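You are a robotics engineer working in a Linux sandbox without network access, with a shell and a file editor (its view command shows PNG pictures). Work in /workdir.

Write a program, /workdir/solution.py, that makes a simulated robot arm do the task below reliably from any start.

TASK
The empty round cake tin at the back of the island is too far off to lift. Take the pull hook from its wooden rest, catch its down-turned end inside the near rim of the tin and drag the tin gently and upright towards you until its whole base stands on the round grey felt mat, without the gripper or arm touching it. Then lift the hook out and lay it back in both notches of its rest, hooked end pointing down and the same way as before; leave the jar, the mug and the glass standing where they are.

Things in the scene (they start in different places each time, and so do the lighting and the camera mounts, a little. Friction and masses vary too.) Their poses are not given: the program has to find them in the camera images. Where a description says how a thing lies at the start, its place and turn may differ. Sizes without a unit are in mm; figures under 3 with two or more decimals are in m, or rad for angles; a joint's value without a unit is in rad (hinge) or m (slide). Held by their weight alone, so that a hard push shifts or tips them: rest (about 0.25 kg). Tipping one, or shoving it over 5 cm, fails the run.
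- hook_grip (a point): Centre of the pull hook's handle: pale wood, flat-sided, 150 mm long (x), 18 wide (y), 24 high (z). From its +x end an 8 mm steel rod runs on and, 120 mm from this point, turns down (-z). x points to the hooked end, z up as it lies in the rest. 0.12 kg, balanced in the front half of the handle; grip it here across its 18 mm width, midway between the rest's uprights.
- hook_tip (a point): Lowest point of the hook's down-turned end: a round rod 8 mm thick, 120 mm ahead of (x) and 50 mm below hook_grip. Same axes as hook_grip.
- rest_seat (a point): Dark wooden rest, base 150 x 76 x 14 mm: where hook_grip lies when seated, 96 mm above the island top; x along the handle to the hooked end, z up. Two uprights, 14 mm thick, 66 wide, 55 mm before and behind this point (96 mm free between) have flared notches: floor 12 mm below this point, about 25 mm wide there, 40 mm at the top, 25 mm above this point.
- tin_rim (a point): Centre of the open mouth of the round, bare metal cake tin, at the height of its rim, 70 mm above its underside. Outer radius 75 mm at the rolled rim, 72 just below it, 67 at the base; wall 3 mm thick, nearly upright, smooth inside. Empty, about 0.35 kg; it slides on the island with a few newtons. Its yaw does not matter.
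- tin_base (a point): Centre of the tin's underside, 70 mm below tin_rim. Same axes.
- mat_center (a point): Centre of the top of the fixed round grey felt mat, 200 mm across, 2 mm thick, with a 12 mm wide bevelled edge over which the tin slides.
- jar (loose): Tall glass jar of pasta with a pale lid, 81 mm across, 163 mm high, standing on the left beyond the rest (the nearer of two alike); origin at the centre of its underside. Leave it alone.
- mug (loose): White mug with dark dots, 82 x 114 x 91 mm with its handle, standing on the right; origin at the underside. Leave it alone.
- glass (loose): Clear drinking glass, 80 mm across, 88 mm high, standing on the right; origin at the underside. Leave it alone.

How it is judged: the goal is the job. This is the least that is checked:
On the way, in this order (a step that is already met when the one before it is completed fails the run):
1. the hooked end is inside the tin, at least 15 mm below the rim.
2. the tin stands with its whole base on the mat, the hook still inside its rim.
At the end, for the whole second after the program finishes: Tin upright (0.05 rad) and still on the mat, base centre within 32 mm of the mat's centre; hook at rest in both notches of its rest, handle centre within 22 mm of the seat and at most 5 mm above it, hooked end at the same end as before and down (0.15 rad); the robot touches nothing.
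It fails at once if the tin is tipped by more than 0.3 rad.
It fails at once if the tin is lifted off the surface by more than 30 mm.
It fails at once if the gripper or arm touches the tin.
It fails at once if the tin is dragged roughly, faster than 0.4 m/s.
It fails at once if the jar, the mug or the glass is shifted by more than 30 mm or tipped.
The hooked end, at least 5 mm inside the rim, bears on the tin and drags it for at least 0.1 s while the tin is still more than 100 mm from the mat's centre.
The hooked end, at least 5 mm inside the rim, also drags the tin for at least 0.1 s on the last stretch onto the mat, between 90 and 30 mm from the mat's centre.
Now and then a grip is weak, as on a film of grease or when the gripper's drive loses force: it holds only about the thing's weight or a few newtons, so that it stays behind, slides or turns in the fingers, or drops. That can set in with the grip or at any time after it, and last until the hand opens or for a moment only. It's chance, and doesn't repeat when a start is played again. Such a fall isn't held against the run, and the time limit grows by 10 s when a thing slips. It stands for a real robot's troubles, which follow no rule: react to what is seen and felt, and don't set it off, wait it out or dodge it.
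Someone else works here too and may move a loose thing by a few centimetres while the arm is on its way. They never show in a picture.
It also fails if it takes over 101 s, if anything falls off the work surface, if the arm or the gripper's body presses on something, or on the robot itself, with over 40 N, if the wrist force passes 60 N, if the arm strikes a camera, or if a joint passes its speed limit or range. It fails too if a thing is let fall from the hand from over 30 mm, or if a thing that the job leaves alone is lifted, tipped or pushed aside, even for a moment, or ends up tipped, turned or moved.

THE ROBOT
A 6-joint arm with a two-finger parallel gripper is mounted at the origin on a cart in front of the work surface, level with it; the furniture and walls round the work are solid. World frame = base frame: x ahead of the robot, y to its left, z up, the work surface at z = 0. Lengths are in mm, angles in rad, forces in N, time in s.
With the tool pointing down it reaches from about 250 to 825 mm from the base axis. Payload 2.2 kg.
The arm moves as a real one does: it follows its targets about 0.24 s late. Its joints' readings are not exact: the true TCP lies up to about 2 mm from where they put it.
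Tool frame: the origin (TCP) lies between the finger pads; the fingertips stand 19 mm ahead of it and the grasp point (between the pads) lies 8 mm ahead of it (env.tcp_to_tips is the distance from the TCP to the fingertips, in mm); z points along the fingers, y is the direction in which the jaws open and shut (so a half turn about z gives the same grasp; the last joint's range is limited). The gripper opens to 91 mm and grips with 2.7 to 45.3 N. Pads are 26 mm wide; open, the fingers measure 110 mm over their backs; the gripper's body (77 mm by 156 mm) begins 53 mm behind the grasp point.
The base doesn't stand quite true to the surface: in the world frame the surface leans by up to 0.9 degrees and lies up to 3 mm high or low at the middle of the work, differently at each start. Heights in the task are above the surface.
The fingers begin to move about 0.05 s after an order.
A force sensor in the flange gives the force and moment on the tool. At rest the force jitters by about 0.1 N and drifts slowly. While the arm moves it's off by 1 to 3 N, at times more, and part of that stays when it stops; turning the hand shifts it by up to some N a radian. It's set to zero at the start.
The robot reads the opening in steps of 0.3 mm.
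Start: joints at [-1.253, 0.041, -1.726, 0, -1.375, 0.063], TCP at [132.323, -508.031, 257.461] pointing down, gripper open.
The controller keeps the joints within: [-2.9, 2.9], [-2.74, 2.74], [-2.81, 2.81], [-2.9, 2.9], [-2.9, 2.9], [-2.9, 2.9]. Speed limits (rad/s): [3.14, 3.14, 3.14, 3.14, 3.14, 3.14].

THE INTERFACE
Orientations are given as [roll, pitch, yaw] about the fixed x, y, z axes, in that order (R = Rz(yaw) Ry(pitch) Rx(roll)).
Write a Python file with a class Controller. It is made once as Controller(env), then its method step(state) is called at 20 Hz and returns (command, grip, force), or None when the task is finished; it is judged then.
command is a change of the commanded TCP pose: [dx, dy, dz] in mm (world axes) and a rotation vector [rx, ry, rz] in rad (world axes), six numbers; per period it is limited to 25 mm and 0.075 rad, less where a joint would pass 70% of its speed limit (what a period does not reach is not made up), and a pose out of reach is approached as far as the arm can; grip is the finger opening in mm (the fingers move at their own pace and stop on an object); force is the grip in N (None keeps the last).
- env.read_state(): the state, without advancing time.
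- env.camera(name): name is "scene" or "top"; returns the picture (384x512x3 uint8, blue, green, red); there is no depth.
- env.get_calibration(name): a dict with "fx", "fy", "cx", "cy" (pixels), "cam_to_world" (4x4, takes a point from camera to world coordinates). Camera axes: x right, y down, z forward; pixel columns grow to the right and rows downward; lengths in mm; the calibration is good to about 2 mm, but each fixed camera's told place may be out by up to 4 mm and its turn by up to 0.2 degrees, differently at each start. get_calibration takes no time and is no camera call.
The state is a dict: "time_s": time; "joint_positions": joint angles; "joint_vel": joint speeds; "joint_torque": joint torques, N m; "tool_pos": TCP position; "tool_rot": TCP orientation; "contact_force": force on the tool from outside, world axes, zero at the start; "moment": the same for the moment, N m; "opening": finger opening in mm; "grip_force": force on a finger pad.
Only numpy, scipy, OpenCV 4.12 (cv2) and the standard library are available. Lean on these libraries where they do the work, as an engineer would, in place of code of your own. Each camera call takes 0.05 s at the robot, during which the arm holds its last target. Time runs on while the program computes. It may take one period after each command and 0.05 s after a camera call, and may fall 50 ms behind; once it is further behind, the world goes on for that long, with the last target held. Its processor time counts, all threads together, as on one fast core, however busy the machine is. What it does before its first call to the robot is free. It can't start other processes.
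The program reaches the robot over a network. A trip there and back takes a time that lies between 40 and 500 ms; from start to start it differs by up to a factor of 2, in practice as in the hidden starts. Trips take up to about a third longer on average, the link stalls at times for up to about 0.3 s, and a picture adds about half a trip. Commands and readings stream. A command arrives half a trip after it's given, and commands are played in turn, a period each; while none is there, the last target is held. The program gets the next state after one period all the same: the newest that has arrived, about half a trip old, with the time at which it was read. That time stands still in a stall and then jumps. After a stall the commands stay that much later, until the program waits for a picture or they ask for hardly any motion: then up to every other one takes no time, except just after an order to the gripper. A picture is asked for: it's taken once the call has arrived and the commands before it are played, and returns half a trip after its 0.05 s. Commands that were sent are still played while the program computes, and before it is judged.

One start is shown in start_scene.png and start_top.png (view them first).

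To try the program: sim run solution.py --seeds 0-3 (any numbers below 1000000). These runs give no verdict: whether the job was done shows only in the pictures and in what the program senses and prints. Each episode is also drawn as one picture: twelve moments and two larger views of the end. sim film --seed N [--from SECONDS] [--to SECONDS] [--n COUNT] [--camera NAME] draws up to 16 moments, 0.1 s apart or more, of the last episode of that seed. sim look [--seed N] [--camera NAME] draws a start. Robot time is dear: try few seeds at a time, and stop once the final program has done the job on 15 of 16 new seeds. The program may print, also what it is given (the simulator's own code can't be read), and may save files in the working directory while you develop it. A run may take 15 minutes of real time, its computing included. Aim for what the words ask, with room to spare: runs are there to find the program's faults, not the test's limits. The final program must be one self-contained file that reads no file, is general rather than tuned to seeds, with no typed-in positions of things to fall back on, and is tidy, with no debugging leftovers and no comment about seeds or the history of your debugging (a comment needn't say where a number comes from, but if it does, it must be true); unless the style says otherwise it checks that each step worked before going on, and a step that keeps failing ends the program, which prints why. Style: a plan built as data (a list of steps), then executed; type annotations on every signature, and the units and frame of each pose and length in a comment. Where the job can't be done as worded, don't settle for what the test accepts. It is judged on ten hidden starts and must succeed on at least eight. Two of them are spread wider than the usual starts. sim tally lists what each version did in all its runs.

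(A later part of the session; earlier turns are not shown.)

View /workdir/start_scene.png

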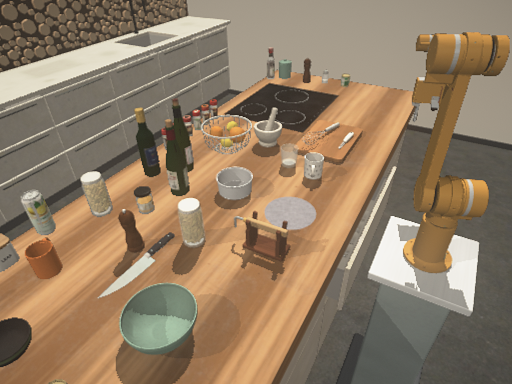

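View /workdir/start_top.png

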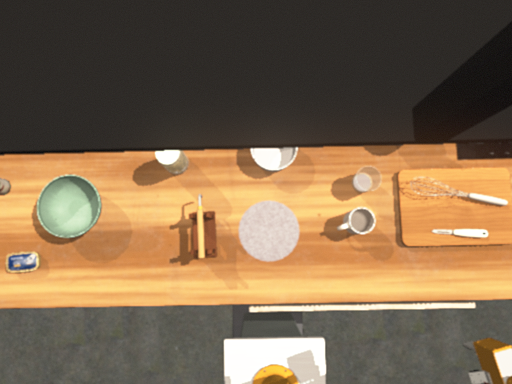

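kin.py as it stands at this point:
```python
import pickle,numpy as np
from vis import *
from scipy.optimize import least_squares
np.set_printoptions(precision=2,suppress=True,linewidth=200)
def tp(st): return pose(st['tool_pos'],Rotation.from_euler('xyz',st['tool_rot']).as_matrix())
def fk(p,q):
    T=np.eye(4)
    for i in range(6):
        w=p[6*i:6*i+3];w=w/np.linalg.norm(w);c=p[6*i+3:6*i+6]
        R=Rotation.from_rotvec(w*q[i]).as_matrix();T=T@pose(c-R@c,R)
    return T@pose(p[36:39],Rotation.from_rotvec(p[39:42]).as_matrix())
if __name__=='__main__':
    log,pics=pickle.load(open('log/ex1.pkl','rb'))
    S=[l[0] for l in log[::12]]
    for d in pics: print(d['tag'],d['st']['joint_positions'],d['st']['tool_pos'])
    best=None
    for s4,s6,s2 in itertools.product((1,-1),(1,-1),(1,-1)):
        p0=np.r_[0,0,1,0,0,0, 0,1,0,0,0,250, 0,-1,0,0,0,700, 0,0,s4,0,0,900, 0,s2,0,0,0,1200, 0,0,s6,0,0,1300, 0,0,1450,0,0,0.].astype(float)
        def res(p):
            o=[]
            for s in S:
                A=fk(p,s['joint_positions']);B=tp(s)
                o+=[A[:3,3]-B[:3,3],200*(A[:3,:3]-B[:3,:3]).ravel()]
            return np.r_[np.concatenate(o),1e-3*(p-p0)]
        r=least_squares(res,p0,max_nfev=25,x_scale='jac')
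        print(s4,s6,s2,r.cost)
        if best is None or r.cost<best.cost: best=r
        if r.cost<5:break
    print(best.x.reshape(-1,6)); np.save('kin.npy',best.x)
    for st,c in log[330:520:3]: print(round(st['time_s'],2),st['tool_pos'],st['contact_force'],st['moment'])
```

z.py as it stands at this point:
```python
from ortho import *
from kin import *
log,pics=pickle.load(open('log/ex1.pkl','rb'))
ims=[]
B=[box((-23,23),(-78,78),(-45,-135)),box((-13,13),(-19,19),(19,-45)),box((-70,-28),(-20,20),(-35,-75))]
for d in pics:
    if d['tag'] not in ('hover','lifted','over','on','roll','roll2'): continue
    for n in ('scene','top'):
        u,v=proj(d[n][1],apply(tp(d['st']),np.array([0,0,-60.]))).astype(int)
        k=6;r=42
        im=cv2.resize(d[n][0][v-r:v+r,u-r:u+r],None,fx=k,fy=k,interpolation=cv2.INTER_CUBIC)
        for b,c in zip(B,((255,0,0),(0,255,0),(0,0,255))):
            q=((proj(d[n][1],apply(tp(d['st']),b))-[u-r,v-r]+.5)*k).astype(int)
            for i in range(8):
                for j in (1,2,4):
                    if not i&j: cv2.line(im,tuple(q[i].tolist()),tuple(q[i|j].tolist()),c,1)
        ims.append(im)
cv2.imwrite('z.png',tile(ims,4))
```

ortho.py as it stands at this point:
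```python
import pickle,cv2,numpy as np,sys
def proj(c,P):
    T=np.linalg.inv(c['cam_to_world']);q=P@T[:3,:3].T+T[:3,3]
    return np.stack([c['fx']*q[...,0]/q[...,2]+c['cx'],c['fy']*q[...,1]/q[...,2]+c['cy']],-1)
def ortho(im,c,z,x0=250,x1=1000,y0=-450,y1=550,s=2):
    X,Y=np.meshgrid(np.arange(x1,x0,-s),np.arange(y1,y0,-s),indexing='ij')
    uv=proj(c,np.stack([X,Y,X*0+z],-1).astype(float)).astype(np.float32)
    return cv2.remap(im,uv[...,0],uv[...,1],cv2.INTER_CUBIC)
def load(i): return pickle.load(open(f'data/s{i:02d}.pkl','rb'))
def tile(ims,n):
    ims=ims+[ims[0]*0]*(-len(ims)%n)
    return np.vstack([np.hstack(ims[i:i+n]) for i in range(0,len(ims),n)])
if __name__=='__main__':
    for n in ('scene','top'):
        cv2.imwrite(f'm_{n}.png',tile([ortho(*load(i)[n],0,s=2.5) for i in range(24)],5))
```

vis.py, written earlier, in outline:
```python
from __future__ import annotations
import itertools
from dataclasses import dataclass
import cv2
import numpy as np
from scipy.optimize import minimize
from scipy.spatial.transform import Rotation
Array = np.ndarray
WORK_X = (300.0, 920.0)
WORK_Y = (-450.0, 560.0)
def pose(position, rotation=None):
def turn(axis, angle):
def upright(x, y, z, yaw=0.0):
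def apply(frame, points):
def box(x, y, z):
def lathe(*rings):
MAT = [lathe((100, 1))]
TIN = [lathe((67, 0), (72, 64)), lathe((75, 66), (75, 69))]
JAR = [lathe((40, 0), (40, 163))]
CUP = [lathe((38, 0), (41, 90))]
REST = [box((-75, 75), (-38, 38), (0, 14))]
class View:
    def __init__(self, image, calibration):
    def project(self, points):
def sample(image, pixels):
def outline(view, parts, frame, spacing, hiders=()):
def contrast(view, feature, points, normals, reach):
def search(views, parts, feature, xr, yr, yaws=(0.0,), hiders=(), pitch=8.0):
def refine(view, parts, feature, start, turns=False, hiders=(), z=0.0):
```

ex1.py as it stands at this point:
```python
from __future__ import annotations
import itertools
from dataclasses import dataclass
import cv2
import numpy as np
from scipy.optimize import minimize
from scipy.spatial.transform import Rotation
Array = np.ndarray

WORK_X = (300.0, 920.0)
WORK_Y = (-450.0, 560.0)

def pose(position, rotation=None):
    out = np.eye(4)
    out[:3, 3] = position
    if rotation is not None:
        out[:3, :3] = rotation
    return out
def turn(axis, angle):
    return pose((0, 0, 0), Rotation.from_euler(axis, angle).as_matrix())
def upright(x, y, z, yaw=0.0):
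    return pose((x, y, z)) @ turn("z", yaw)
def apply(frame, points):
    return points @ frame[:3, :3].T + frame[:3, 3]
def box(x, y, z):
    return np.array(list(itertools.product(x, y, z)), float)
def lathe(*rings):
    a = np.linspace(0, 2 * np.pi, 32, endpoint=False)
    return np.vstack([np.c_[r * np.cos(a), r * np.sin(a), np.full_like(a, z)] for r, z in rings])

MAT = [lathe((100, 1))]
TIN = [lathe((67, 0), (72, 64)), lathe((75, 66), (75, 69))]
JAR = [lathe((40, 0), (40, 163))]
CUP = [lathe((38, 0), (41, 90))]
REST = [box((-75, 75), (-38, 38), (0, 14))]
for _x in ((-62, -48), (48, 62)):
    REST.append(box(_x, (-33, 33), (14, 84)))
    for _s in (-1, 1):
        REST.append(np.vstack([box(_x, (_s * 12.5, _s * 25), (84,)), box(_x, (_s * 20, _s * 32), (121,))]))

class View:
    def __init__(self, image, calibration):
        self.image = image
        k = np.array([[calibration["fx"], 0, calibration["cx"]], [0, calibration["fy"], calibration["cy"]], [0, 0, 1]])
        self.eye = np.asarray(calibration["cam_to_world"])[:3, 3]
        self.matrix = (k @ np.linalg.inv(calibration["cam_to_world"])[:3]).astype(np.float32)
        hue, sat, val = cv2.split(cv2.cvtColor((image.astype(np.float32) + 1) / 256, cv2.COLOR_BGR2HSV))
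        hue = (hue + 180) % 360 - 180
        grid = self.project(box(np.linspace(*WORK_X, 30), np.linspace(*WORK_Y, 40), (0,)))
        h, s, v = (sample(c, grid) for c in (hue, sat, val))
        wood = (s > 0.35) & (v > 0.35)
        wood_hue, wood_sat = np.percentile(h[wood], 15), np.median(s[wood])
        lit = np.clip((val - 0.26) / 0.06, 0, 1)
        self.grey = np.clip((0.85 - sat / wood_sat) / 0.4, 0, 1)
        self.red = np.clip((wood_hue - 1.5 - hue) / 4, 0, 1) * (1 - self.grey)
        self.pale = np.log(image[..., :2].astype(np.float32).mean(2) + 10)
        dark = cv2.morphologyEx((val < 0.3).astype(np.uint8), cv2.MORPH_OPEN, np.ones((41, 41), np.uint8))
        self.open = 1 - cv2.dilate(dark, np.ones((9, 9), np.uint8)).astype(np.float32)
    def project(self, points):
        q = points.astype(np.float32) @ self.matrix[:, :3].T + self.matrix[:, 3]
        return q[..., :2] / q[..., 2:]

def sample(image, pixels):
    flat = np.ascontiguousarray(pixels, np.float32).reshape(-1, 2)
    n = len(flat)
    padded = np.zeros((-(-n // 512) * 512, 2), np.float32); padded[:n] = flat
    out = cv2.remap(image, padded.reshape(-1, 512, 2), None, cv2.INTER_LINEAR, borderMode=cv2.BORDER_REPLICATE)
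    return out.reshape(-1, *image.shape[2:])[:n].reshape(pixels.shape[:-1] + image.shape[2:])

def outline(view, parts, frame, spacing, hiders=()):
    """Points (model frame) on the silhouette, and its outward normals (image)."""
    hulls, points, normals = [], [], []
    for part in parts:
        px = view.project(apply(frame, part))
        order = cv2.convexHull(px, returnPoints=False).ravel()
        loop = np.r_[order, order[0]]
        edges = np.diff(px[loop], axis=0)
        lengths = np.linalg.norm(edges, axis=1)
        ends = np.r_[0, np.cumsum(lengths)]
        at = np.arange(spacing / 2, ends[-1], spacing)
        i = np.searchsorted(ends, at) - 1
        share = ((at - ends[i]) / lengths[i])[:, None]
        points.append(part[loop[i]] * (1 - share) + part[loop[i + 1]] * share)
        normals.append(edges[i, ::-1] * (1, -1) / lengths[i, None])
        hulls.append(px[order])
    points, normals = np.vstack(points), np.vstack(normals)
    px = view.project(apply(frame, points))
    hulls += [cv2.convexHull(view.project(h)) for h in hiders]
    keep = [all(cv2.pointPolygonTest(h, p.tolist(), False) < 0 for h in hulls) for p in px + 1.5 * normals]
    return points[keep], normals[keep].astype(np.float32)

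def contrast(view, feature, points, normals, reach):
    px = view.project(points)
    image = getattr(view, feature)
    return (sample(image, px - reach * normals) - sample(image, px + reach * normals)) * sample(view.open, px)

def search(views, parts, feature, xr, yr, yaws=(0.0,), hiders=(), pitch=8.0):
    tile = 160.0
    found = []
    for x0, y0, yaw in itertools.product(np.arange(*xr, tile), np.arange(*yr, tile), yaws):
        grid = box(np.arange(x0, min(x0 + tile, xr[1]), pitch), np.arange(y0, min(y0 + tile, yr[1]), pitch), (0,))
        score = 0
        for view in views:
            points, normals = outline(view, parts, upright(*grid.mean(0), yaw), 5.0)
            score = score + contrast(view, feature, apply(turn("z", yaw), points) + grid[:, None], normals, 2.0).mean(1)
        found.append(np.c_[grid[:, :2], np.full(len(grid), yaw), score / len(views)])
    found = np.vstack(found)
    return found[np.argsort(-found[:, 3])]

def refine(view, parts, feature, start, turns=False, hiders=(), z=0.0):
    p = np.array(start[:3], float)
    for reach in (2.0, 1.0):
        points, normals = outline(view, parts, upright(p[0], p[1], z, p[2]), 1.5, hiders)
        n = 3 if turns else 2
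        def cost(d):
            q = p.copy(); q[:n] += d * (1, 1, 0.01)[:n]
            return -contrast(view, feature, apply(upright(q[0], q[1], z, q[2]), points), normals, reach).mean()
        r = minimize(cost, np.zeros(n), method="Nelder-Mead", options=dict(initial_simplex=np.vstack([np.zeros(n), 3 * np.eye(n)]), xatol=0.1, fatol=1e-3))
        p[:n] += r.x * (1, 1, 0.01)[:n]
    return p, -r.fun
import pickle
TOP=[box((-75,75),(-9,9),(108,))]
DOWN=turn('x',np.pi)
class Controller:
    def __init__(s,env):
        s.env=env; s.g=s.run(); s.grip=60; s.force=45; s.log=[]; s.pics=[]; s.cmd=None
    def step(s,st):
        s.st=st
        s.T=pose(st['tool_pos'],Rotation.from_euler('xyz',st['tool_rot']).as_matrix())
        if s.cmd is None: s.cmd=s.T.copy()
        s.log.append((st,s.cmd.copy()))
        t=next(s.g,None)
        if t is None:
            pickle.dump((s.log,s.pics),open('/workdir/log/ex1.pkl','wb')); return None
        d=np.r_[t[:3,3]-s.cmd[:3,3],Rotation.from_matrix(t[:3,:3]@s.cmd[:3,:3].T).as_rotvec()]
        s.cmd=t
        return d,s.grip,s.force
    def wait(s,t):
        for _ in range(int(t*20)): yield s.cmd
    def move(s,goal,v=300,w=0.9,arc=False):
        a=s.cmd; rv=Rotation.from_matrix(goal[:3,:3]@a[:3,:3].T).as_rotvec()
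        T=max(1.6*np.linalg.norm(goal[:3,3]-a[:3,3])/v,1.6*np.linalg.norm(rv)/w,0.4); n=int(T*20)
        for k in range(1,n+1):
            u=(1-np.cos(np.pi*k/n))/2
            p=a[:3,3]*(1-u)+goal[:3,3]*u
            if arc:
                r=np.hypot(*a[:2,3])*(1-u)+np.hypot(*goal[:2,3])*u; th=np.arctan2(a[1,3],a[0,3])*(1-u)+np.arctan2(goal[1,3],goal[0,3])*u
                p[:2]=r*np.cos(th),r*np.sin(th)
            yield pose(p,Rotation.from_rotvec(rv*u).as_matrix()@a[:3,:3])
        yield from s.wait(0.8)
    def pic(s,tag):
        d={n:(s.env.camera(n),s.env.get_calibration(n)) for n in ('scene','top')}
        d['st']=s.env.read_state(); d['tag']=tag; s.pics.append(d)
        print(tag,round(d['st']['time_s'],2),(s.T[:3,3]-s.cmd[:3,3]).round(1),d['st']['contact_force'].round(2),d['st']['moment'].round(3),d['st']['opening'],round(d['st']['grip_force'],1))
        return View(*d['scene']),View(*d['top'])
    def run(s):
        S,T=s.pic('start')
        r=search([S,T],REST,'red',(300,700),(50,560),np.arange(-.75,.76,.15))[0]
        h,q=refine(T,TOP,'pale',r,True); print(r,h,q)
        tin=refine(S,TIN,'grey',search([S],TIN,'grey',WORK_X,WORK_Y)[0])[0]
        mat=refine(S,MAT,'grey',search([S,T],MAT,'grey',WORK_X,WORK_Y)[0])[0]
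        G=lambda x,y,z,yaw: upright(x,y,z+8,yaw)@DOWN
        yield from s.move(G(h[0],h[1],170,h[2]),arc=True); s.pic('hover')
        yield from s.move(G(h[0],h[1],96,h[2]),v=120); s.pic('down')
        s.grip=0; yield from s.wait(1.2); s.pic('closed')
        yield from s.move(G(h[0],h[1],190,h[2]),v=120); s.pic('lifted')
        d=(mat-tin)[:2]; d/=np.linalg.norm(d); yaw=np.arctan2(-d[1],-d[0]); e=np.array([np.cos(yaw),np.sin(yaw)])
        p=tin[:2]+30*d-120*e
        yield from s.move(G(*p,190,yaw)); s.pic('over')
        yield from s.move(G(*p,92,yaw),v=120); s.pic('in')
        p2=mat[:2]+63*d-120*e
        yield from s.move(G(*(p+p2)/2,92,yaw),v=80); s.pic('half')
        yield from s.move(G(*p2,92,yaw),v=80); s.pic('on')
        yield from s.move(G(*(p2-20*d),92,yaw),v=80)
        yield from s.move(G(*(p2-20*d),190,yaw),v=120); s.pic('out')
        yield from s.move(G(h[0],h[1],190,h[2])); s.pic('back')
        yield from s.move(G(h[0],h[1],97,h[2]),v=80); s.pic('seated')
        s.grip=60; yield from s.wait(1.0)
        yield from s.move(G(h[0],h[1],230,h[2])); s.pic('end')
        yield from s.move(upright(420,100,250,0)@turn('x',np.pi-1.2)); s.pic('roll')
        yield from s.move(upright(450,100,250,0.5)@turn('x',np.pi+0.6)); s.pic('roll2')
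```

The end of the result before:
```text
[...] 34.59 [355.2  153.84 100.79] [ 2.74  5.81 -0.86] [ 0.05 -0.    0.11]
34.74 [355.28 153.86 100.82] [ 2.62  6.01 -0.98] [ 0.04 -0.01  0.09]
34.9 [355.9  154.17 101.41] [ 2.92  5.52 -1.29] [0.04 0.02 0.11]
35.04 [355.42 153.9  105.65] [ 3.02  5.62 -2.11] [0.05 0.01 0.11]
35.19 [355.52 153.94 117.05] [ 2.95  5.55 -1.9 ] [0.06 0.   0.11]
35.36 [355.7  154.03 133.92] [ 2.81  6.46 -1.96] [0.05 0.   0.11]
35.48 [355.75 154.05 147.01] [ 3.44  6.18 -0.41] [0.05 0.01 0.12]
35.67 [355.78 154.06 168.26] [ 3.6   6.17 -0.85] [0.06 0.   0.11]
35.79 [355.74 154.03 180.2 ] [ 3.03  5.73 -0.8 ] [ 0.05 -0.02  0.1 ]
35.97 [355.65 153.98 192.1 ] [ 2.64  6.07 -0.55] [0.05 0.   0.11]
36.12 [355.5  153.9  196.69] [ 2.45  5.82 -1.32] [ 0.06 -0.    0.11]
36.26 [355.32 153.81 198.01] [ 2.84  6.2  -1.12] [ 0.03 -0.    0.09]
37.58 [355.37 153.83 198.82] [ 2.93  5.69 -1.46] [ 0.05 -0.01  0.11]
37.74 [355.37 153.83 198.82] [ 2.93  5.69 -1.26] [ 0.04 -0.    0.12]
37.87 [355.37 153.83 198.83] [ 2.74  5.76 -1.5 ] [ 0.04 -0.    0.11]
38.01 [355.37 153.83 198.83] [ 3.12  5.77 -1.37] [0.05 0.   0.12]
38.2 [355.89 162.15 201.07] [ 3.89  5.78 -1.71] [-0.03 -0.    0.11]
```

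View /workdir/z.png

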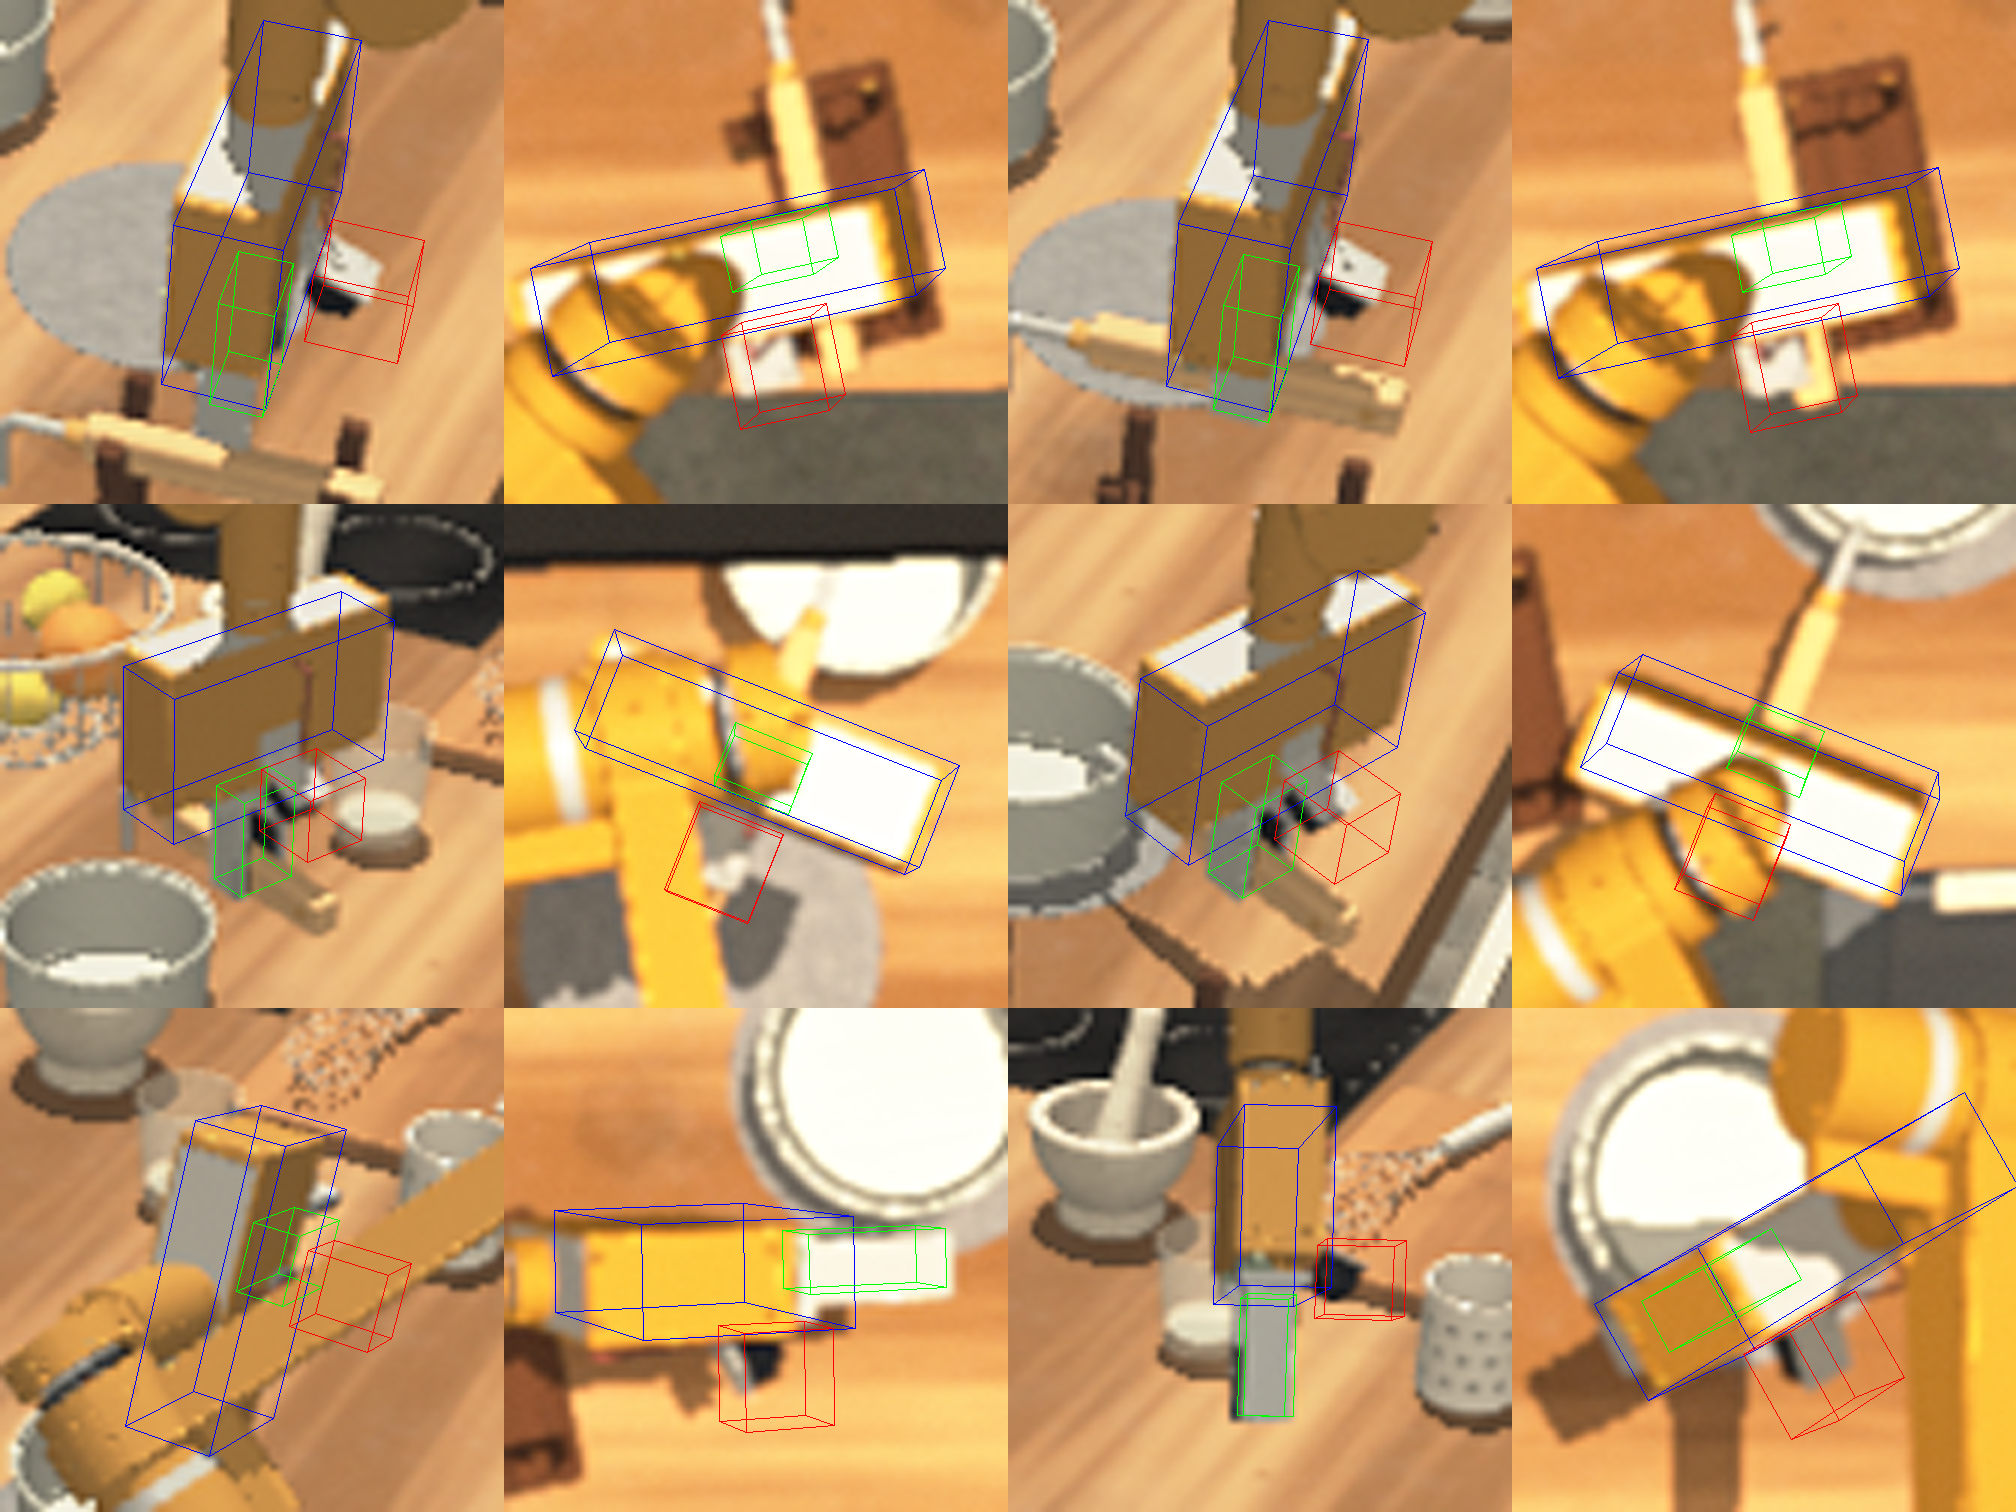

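```bash
cd /workdir; cat > z.py <<'E'
from kin import *
log,pics=pickle.load(open('log/ex1.pkl','rb'))
P=[(tp(d['st']),[View(*d[n]) for n in ('scene','top')],d['tag']) for d in pics if d['tag']!='start']
def probes(v,T,W,L,H):
    return outline(v,[box((-W,W),(-L,L),(-H,))],T,1.5)
def sc(v,T,pr,sh,r=1.0):
    px=v.project(apply(T,pr[0]))+sh
    return (sample(v.grey,px-r*pr[1])-sample(v.grey,px+r*pr[1])).mean()
def cost(p):
    return -sum(sc(v,T,probes(v,T,*p[:3]),p[3+2*i:5+2*i]/3) for T,V,_ in P for i,v in enumerate(V))
for H in (140,155):
    x0=np.r_[20,74,H,0,0,0,0.]
    r=minimize(cost,x0,method='Nelder-Mead',options=dict(initial_simplex=np.vstack([x0,x0+4*np.eye(7)]),xatol=.05,fatol=1e-3)); print(r.x,r.fun)
g=box(np.arange(-5,5.01,.2),np.arange(-5,5.01,.2),(0,))[:,:2]
for T,V,t in P:
    o=[]
    for v in V:
        pr=probes(v,T,*r.x[:3]); px=v.project(apply(T,pr[0]))+g[:,None]
        s=(sample(v.grey,px-pr[1])-sample(v.grey,px+pr[1])).mean(1); o+=[g[s.argmax()],round(s.max(),2)]
    print(t,*o)
E
python3 z.py
```

```text
[ 20.27  72.84 145.87  -1.85  -2.36  -6.21   3.29] -14.0167236328125
[ 20.07  72.7  153.03  -2.47   4.    -5.25   2.61] -14.80704116821289
hover [-0.8  1.2] 0.57 [-1.6  0.8] 0.57
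down [-0.6  1.2] 0.42 [-1.6  0.8] 0.56
closed [-0.6  1.2] 0.42 [-1.6  0.8] 0.56
lifted [-0.8  1.4] 0.65 [-1.6  0.8] 0.58
over [-1.   1.6] 0.61 [-1.8  1. ] 0.43
in [-1.2  1.4] 0.71 [-1.4  1. ] 0.44
half [-1.   1.2] 0.75 [-1.8  1. ] 0.49
on [-1.   1.2] 0.63 [-1.6  0.8] 0.73
out [-1.   1.4] 0.72 [-1.8  0.8] 0.76
back [-0.8  1.4] 0.63 [-1.6  0.8] 0.58
seated [-0.6  1. ] 0.41 [-1.6  0.8] 0.56
end [-1.   1.6] 0.63 [-1.8  0.8] 0.57
roll [-0.6  1.2] 0.34 [-1.8  0.8] 0.48
roll2 [-5. -2.] 0.21 [-2.2  1. ] 0.25
```

```bash
cd /workdir; python3 - <<'E'
s=open('ex1.py').read()
head=s[:s.index("        d=(mat-tin)")].replace("'/workdir/log/ex1.pkl'","f'/workdir/log/ex2_{MODE}.pkl'").replace("; s.pic('down')","").replace("; s.pic('closed')","").replace("G(h[0],h[1],190,h[2]),v=120); s.pic('lifted')","G(h[0],h[1],116,h[2]),v=120); s.pic('eased')\n        yield from s.move(G(h[0],h[1],200,h[2])); s.pic('lifted')")
tail='''        d=(mat-tin)[:2]; d/=np.linalg.norm(d); yaw=np.clip(np.arctan2(-d[1],-d[0]),-.3,.9); e=np.array([np.cos(yaw),np.sin(yaw)])
        p=tin[:2]+30*d-120*e
        if MODE==0:
            yield from s.move(G(*(p+h[:2])/2,200,yaw/2))
            s.force=2.7; yield from s.wait(1.5); s.pic('weak')
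            s.grip=19; yield from s.wait(1.5); s.pic('weak2')
        if MODE==1:
            yield from s.move(G(*p,200,yaw)); s.pic('over')
        if MODE==2:
            yield from s.move(G(*p,200,yaw)); s.pic('over')
            yield from s.move(G(*p,92,yaw),v=120); s.pic('in')
            s.force=2.7
            yield from s.move(G(*(p+90*d),92,yaw),v=80); s.pic('half')
        if MODE==3:
            s.force=2.7; yield from s.move(G(*p,200,yaw)); s.pic('weak')
            yield from s.move(G(h[0],h[1],200,h[2])); s.pic('weak2')
        s.grip=60; yield from s.wait(1.0); s.pic('dropped')
        c=s.cmd.copy(); c[2,3]=260
        yield from s.move(c)
        yield from s.move(G(250,-250,260,-.6),arc=True); s.pic('parked')
'''
for m in range(4): open(f'ex2_{m}.py','w').write(head+tail+f'MODE={m}\n')
E
sim run ex2_0.py --seeds 0; sim run ex2_1.py --seeds 11; sim run ex2_2.py --seeds 13; sim run ex2_3.py --seeds 23
cat > z.py <<'E'
from ortho import *
ims=[]
for m in range(4):
  log,pics=pickle.load(open(f'log/ex2_{m}.pkl','rb'))
  for d in pics[-3:]:
    for n in ('scene','top'):
        u,v=proj(d[n][1],pics[-2]['st']['tool_pos']*[1,1,0]+[30,0,90]).astype(int)
        im=cv2.resize(d[n][0][v-55:v+55,u-55:u+55],None,fx=3,fy=3,interpolation=cv2.INTER_NEAREST)
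        cv2.putText(im,d['tag'],(5,20),0,.7,(0,255,0),2); ims.append(im)
cv2.imwrite('z.png',tile(ims,6))
E
python3 z.py
```

View /workdir/z.png

```text
seed 0: ran (29.33 s, 0.39 s of it while the program computed)
  peaks (forces smoothed over 0.04 s; joint_speed as a share of its limit): {'wrist_N': 2.29, 'joint_speed': 0.24}
  printed:
    start 0.66 [0. 0. 0.] [-0.11 -0.01 -0.01] [-0.009  0.008 -0.002] 91.34400000000001 0.0
    [4.52000000e+02 3.22000000e+02 3.00000000e-01 3.57076824e-01] [4.60247860e+02 3.26212458e+02 2.54182690e-01] 0.6662445068359375
    hover 7.38 [ 0.3 -0.6  0.8] [-12.66  -8.86  -0.11] [-0.262  0.424  0.11 ] 59.928000000000004 0.0
    eased 12.3 [-0.2 -0.6  0.1] [-12.9   -8.56  -1.71] [-0.281  0.442  0.122] 17.688000000000002 45.0
    lifted 14.32 [-0.  -0.5 -0.2] [-12.84  -8.49  -1.54] [-0.282  0.47   0.119] 17.688000000000002 45.0
    weak 18.38 [-0.  -0.3  0.8] [-13.11 -10.58  -1.17] [-0.345  0.44   0.141] 17.952 2.7
    weak2 20.75 [ 0.  -0.3  0.8] [-12.59 -10.8    0.05] [-0.351  0.426  0.147] 19.008 0.0
    dropped 22.62 [ 0.  -0.3  0.8] [-12.65 -10.69   0.  ] [-0.345  0.434  0.14 ] 59.928000000000004 0.0
    parked 27.93 [ 1.  -0.1  0.8] [-7.43 -1.13 -0.06] [-0.035  0.246  0.038] 59.928000000000004 0.0
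seed 0 drawn, picture: /workdir/pics/film_26_0.png
1 run
seed 11: ran (26.52 s, 0.42 s of it while the program computed)
  peaks (forces smoothed over 0.04 s; joint_speed as a share of its limit): {'wrist_N': 2.01, 'joint_speed': 0.19}
  printed:
    start 0.76 [0. 0. 0.] [-0.16 -0.1   0.08] [-0.007 -0.014 -0.007] 91.34400000000001 0.0
    [ 5.40000000e+02  2.66000000e+02 -1.50000000e-01  5.30735016e-01] [ 5.38761545e+02  2.68010545e+02 -1.02047997e-01] 0.7543612122535706
    hover 7.56 [ 0.4 -1.   0.9] [3.14 1.47 0.26] [ 0.021 -0.003  0.008] 59.928000000000004 0.0
    eased 12.61 [-0.3 -0.6 -0.1] [ 3.33  1.18 -1.39] [ 0.011  0.047 -0.005] 17.688000000000002 45.0
    lifted 14.72 [-0.1 -0.5 -0.6] [ 3.12  1.58 -1.19] [0.009 0.049 0.003] 17.688000000000002 45.0
    over 18.54 [0.3 0.3 0.7] [ 3.12  0.96 -0.81] [0.024 0.028 0.01 ] 17.688000000000002 45.0
    dropped 20.48 [ 0.1 -0.3  0.9] [2.87 1.12 0.11] [0.002 0.01  0.005] 59.928000000000004 0.0
    parked 25.07 [ 0.7 -0.4  0.8] [2.29 0.43 0.1 ] [ 0.004 -0.004  0.001] 59.928000000000004 0.0
seed 11 drawn, picture: /workdir/pics/film_27_11.png
1 run
seed 13: ran (32.91 s, 0.42 s of it while the program computed)
  peaks (forces smoothed over 0.04 s; joint_speed as a share of its limit): {'wrist_N': 2.17, 'joint_speed': 0.21}; upsets: ['tin was moved 32 mm at 16.1 s']
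  printed:
    start 0.63 [0. 0. 0.] [-0.06 -0.02  0.06] [0.012 0.003 0.012] 91.34400000000001 0.0
    [ 4.5200000e+02  2.2600000e+02 -1.5000000e-01  7.2979939e-01] [ 4.54330912e+02  2.26152111e+02 -1.74663171e-01] 0.5671586990356445
    hover 6.78 [ 0.2 -0.6  0.8] [ 2.01 -4.01  0.26] [ 0.009 -0.009  0.091] 59.928000000000004 0.0
    eased 11.82 [-0.2 -0.5  0.2] [ 1.94 -4.16 -1.41] [0.036 0.004 0.104] 17.952 42.5
    lifted 13.98 [-0.1 -0.4 -0.2] [ 2.12 -4.24 -1.05] [0.01  0.006 0.117] 17.952 42.5
    over 17.81 [-0.  -0.1  1. ] [ 1.51 -3.59 -1.16] [0.012 0.027 0.086] 17.952 42.5
    in 20.85 [ 0.2 -0.3  1.2] [ 1.68 -3.97 -0.8 ] [0.029 0.024 0.096] 17.952 42.5
    half 24.4 [ 0.2 -0.8  0.8] [ 1.77 -4.4  -1.01] [-0.105 -0.046  0.053] 17.952 2.7
    dropped 26.22 [ 0.1 -0.4  0.9] [ 1.65 -4.05 -0.12] [ 0.016 -0.026  0.099] 59.928000000000004 0.0
    parked 31.5 [ 0.4 -0.3  0.8] [ 1.11 -3.09 -0.01] [ 0.004 -0.     0.05 ] 59.928000000000004 0.0
seed 13 drawn, picture: /workdir/pics/film_28_13.png
1 run
seed 23: ran (31.72 s, 0.4 s of it while the program computed)
  peaks (forces smoothed over 0.04 s; joint_speed as a share of its limit): {'wrist_N': 2.26, 'joint_speed': 0.24}; upsets: ['tin was moved 27 mm at 16.7 s']
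  printed:
    start 0.8 [0. 0. 0.] [0.02 0.11 0.09] [ 0.014 -0.013 -0.006] 91.34400000000001 0.0
    [ 3.72000000e+02  3.22000000e+02 -1.50000000e-01  6.14013135e-01] [ 3.76516263e+02  3.19791067e+02 -7.24026970e-02] 0.6948083639144897
    hover 7.6 [ 0.3 -0.6  0.9] [-7.3   5.59 -0.07] [-0.017 -0.041  0.29 ] 59.928000000000004 0.0
    eased 12.75 [-0.4 -0.5 -0. ] [-7.67  6.21 -1.28] [-0.028 -0.03   0.285] 17.952 44.9
    lifted 14.93 [-0.1 -0.2 -1.5] [-7.49  6.18 -1.37] [-0.023 -0.024  0.297] 17.952 44.9
    weak 18.59 [-0.2 -0.2  1.2] [-9.92  6.12 -1.11] [-0.024 -0.044  0.319] 17.952 2.7
    weak2 22.24 [ 0.1 -0.5  0.8] [-7.43  5.9  -1.04] [-0.001 -0.022  0.274] 17.952 2.7
    dropped 24.15 [ 0.2 -0.4  0.9] [-7.42  6.11 -0.04] [-0.007 -0.037  0.29 ] 59.928000000000004 0.0
    parked 30.28 [ 0.4 -0.2  0.9] [-3.23  4.66  0.08] [-0.007 -0.023  0.181] 59.928000000000004 0.0
seed 23 drawn, picture: /workdir/pics/film_29_23.png
1 run
```

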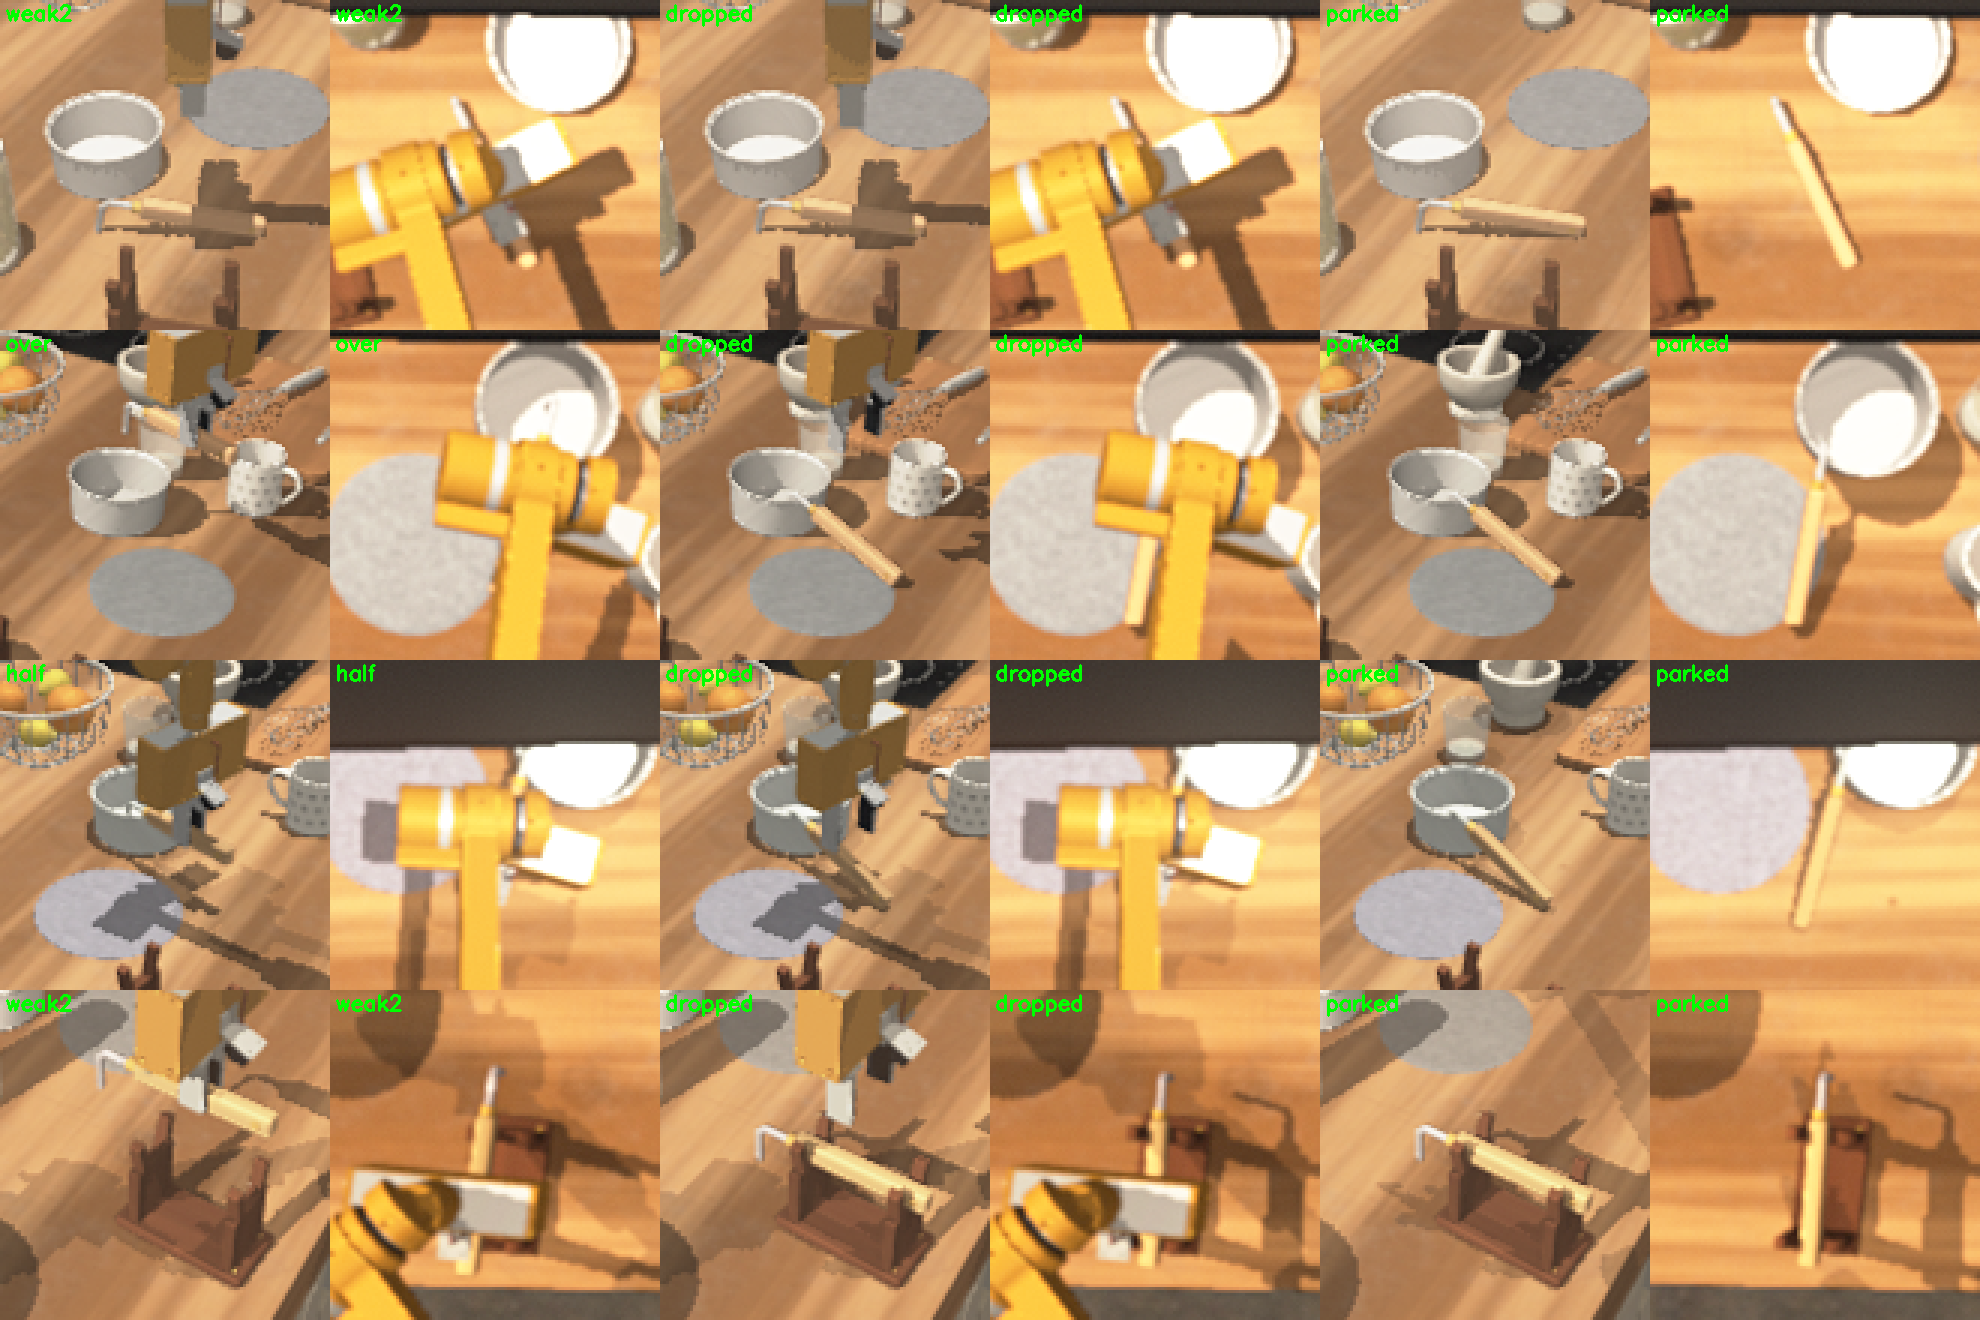

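```bash
cd /workdir; cat > z.py <<'E'
from ortho import *
from vis import *
ims=[]
for m,k in ((0,-3),(1,-3),(2,-3),(2,-1),(3,-3),(0,2)):
  log,pics=pickle.load(open(f'log/ex2_{m}.pkl','rb'))
  d=pics[k]
  for n in ('scene','top'):
        u,v=proj(d[n][1],pics[-2 if k<0 else k]['st']['tool_pos']*[1,1,0]+[30,0,110]).astype(int)
        im=d[n][0][v-55:v+55,u-55:u+55]
        hsv=cv2.cvtColor((im.astype(np.float32)+1)/256,cv2.COLOR_BGR2HSV)
        h=(hsv[...,0]+180)%360-180
        r=[im,cv2.applyColorMap(np.clip((h-15)*255/35,0,255).astype(np.uint8),cv2.COLORMAP_TURBO),cv2.applyColorMap(((hsv[...,1]-.3)*255/0.6).clip(0,255).astype(np.uint8),cv2.COLORMAP_TURBO)]
        ims+=[cv2.resize(x,None,fx=3,fy=3,interpolation=cv2.INTER_NEAREST) for x in r]
cv2.imwrite('z.png',tile(ims,6))
E
python3 z.py
```

View /workdir/z.png

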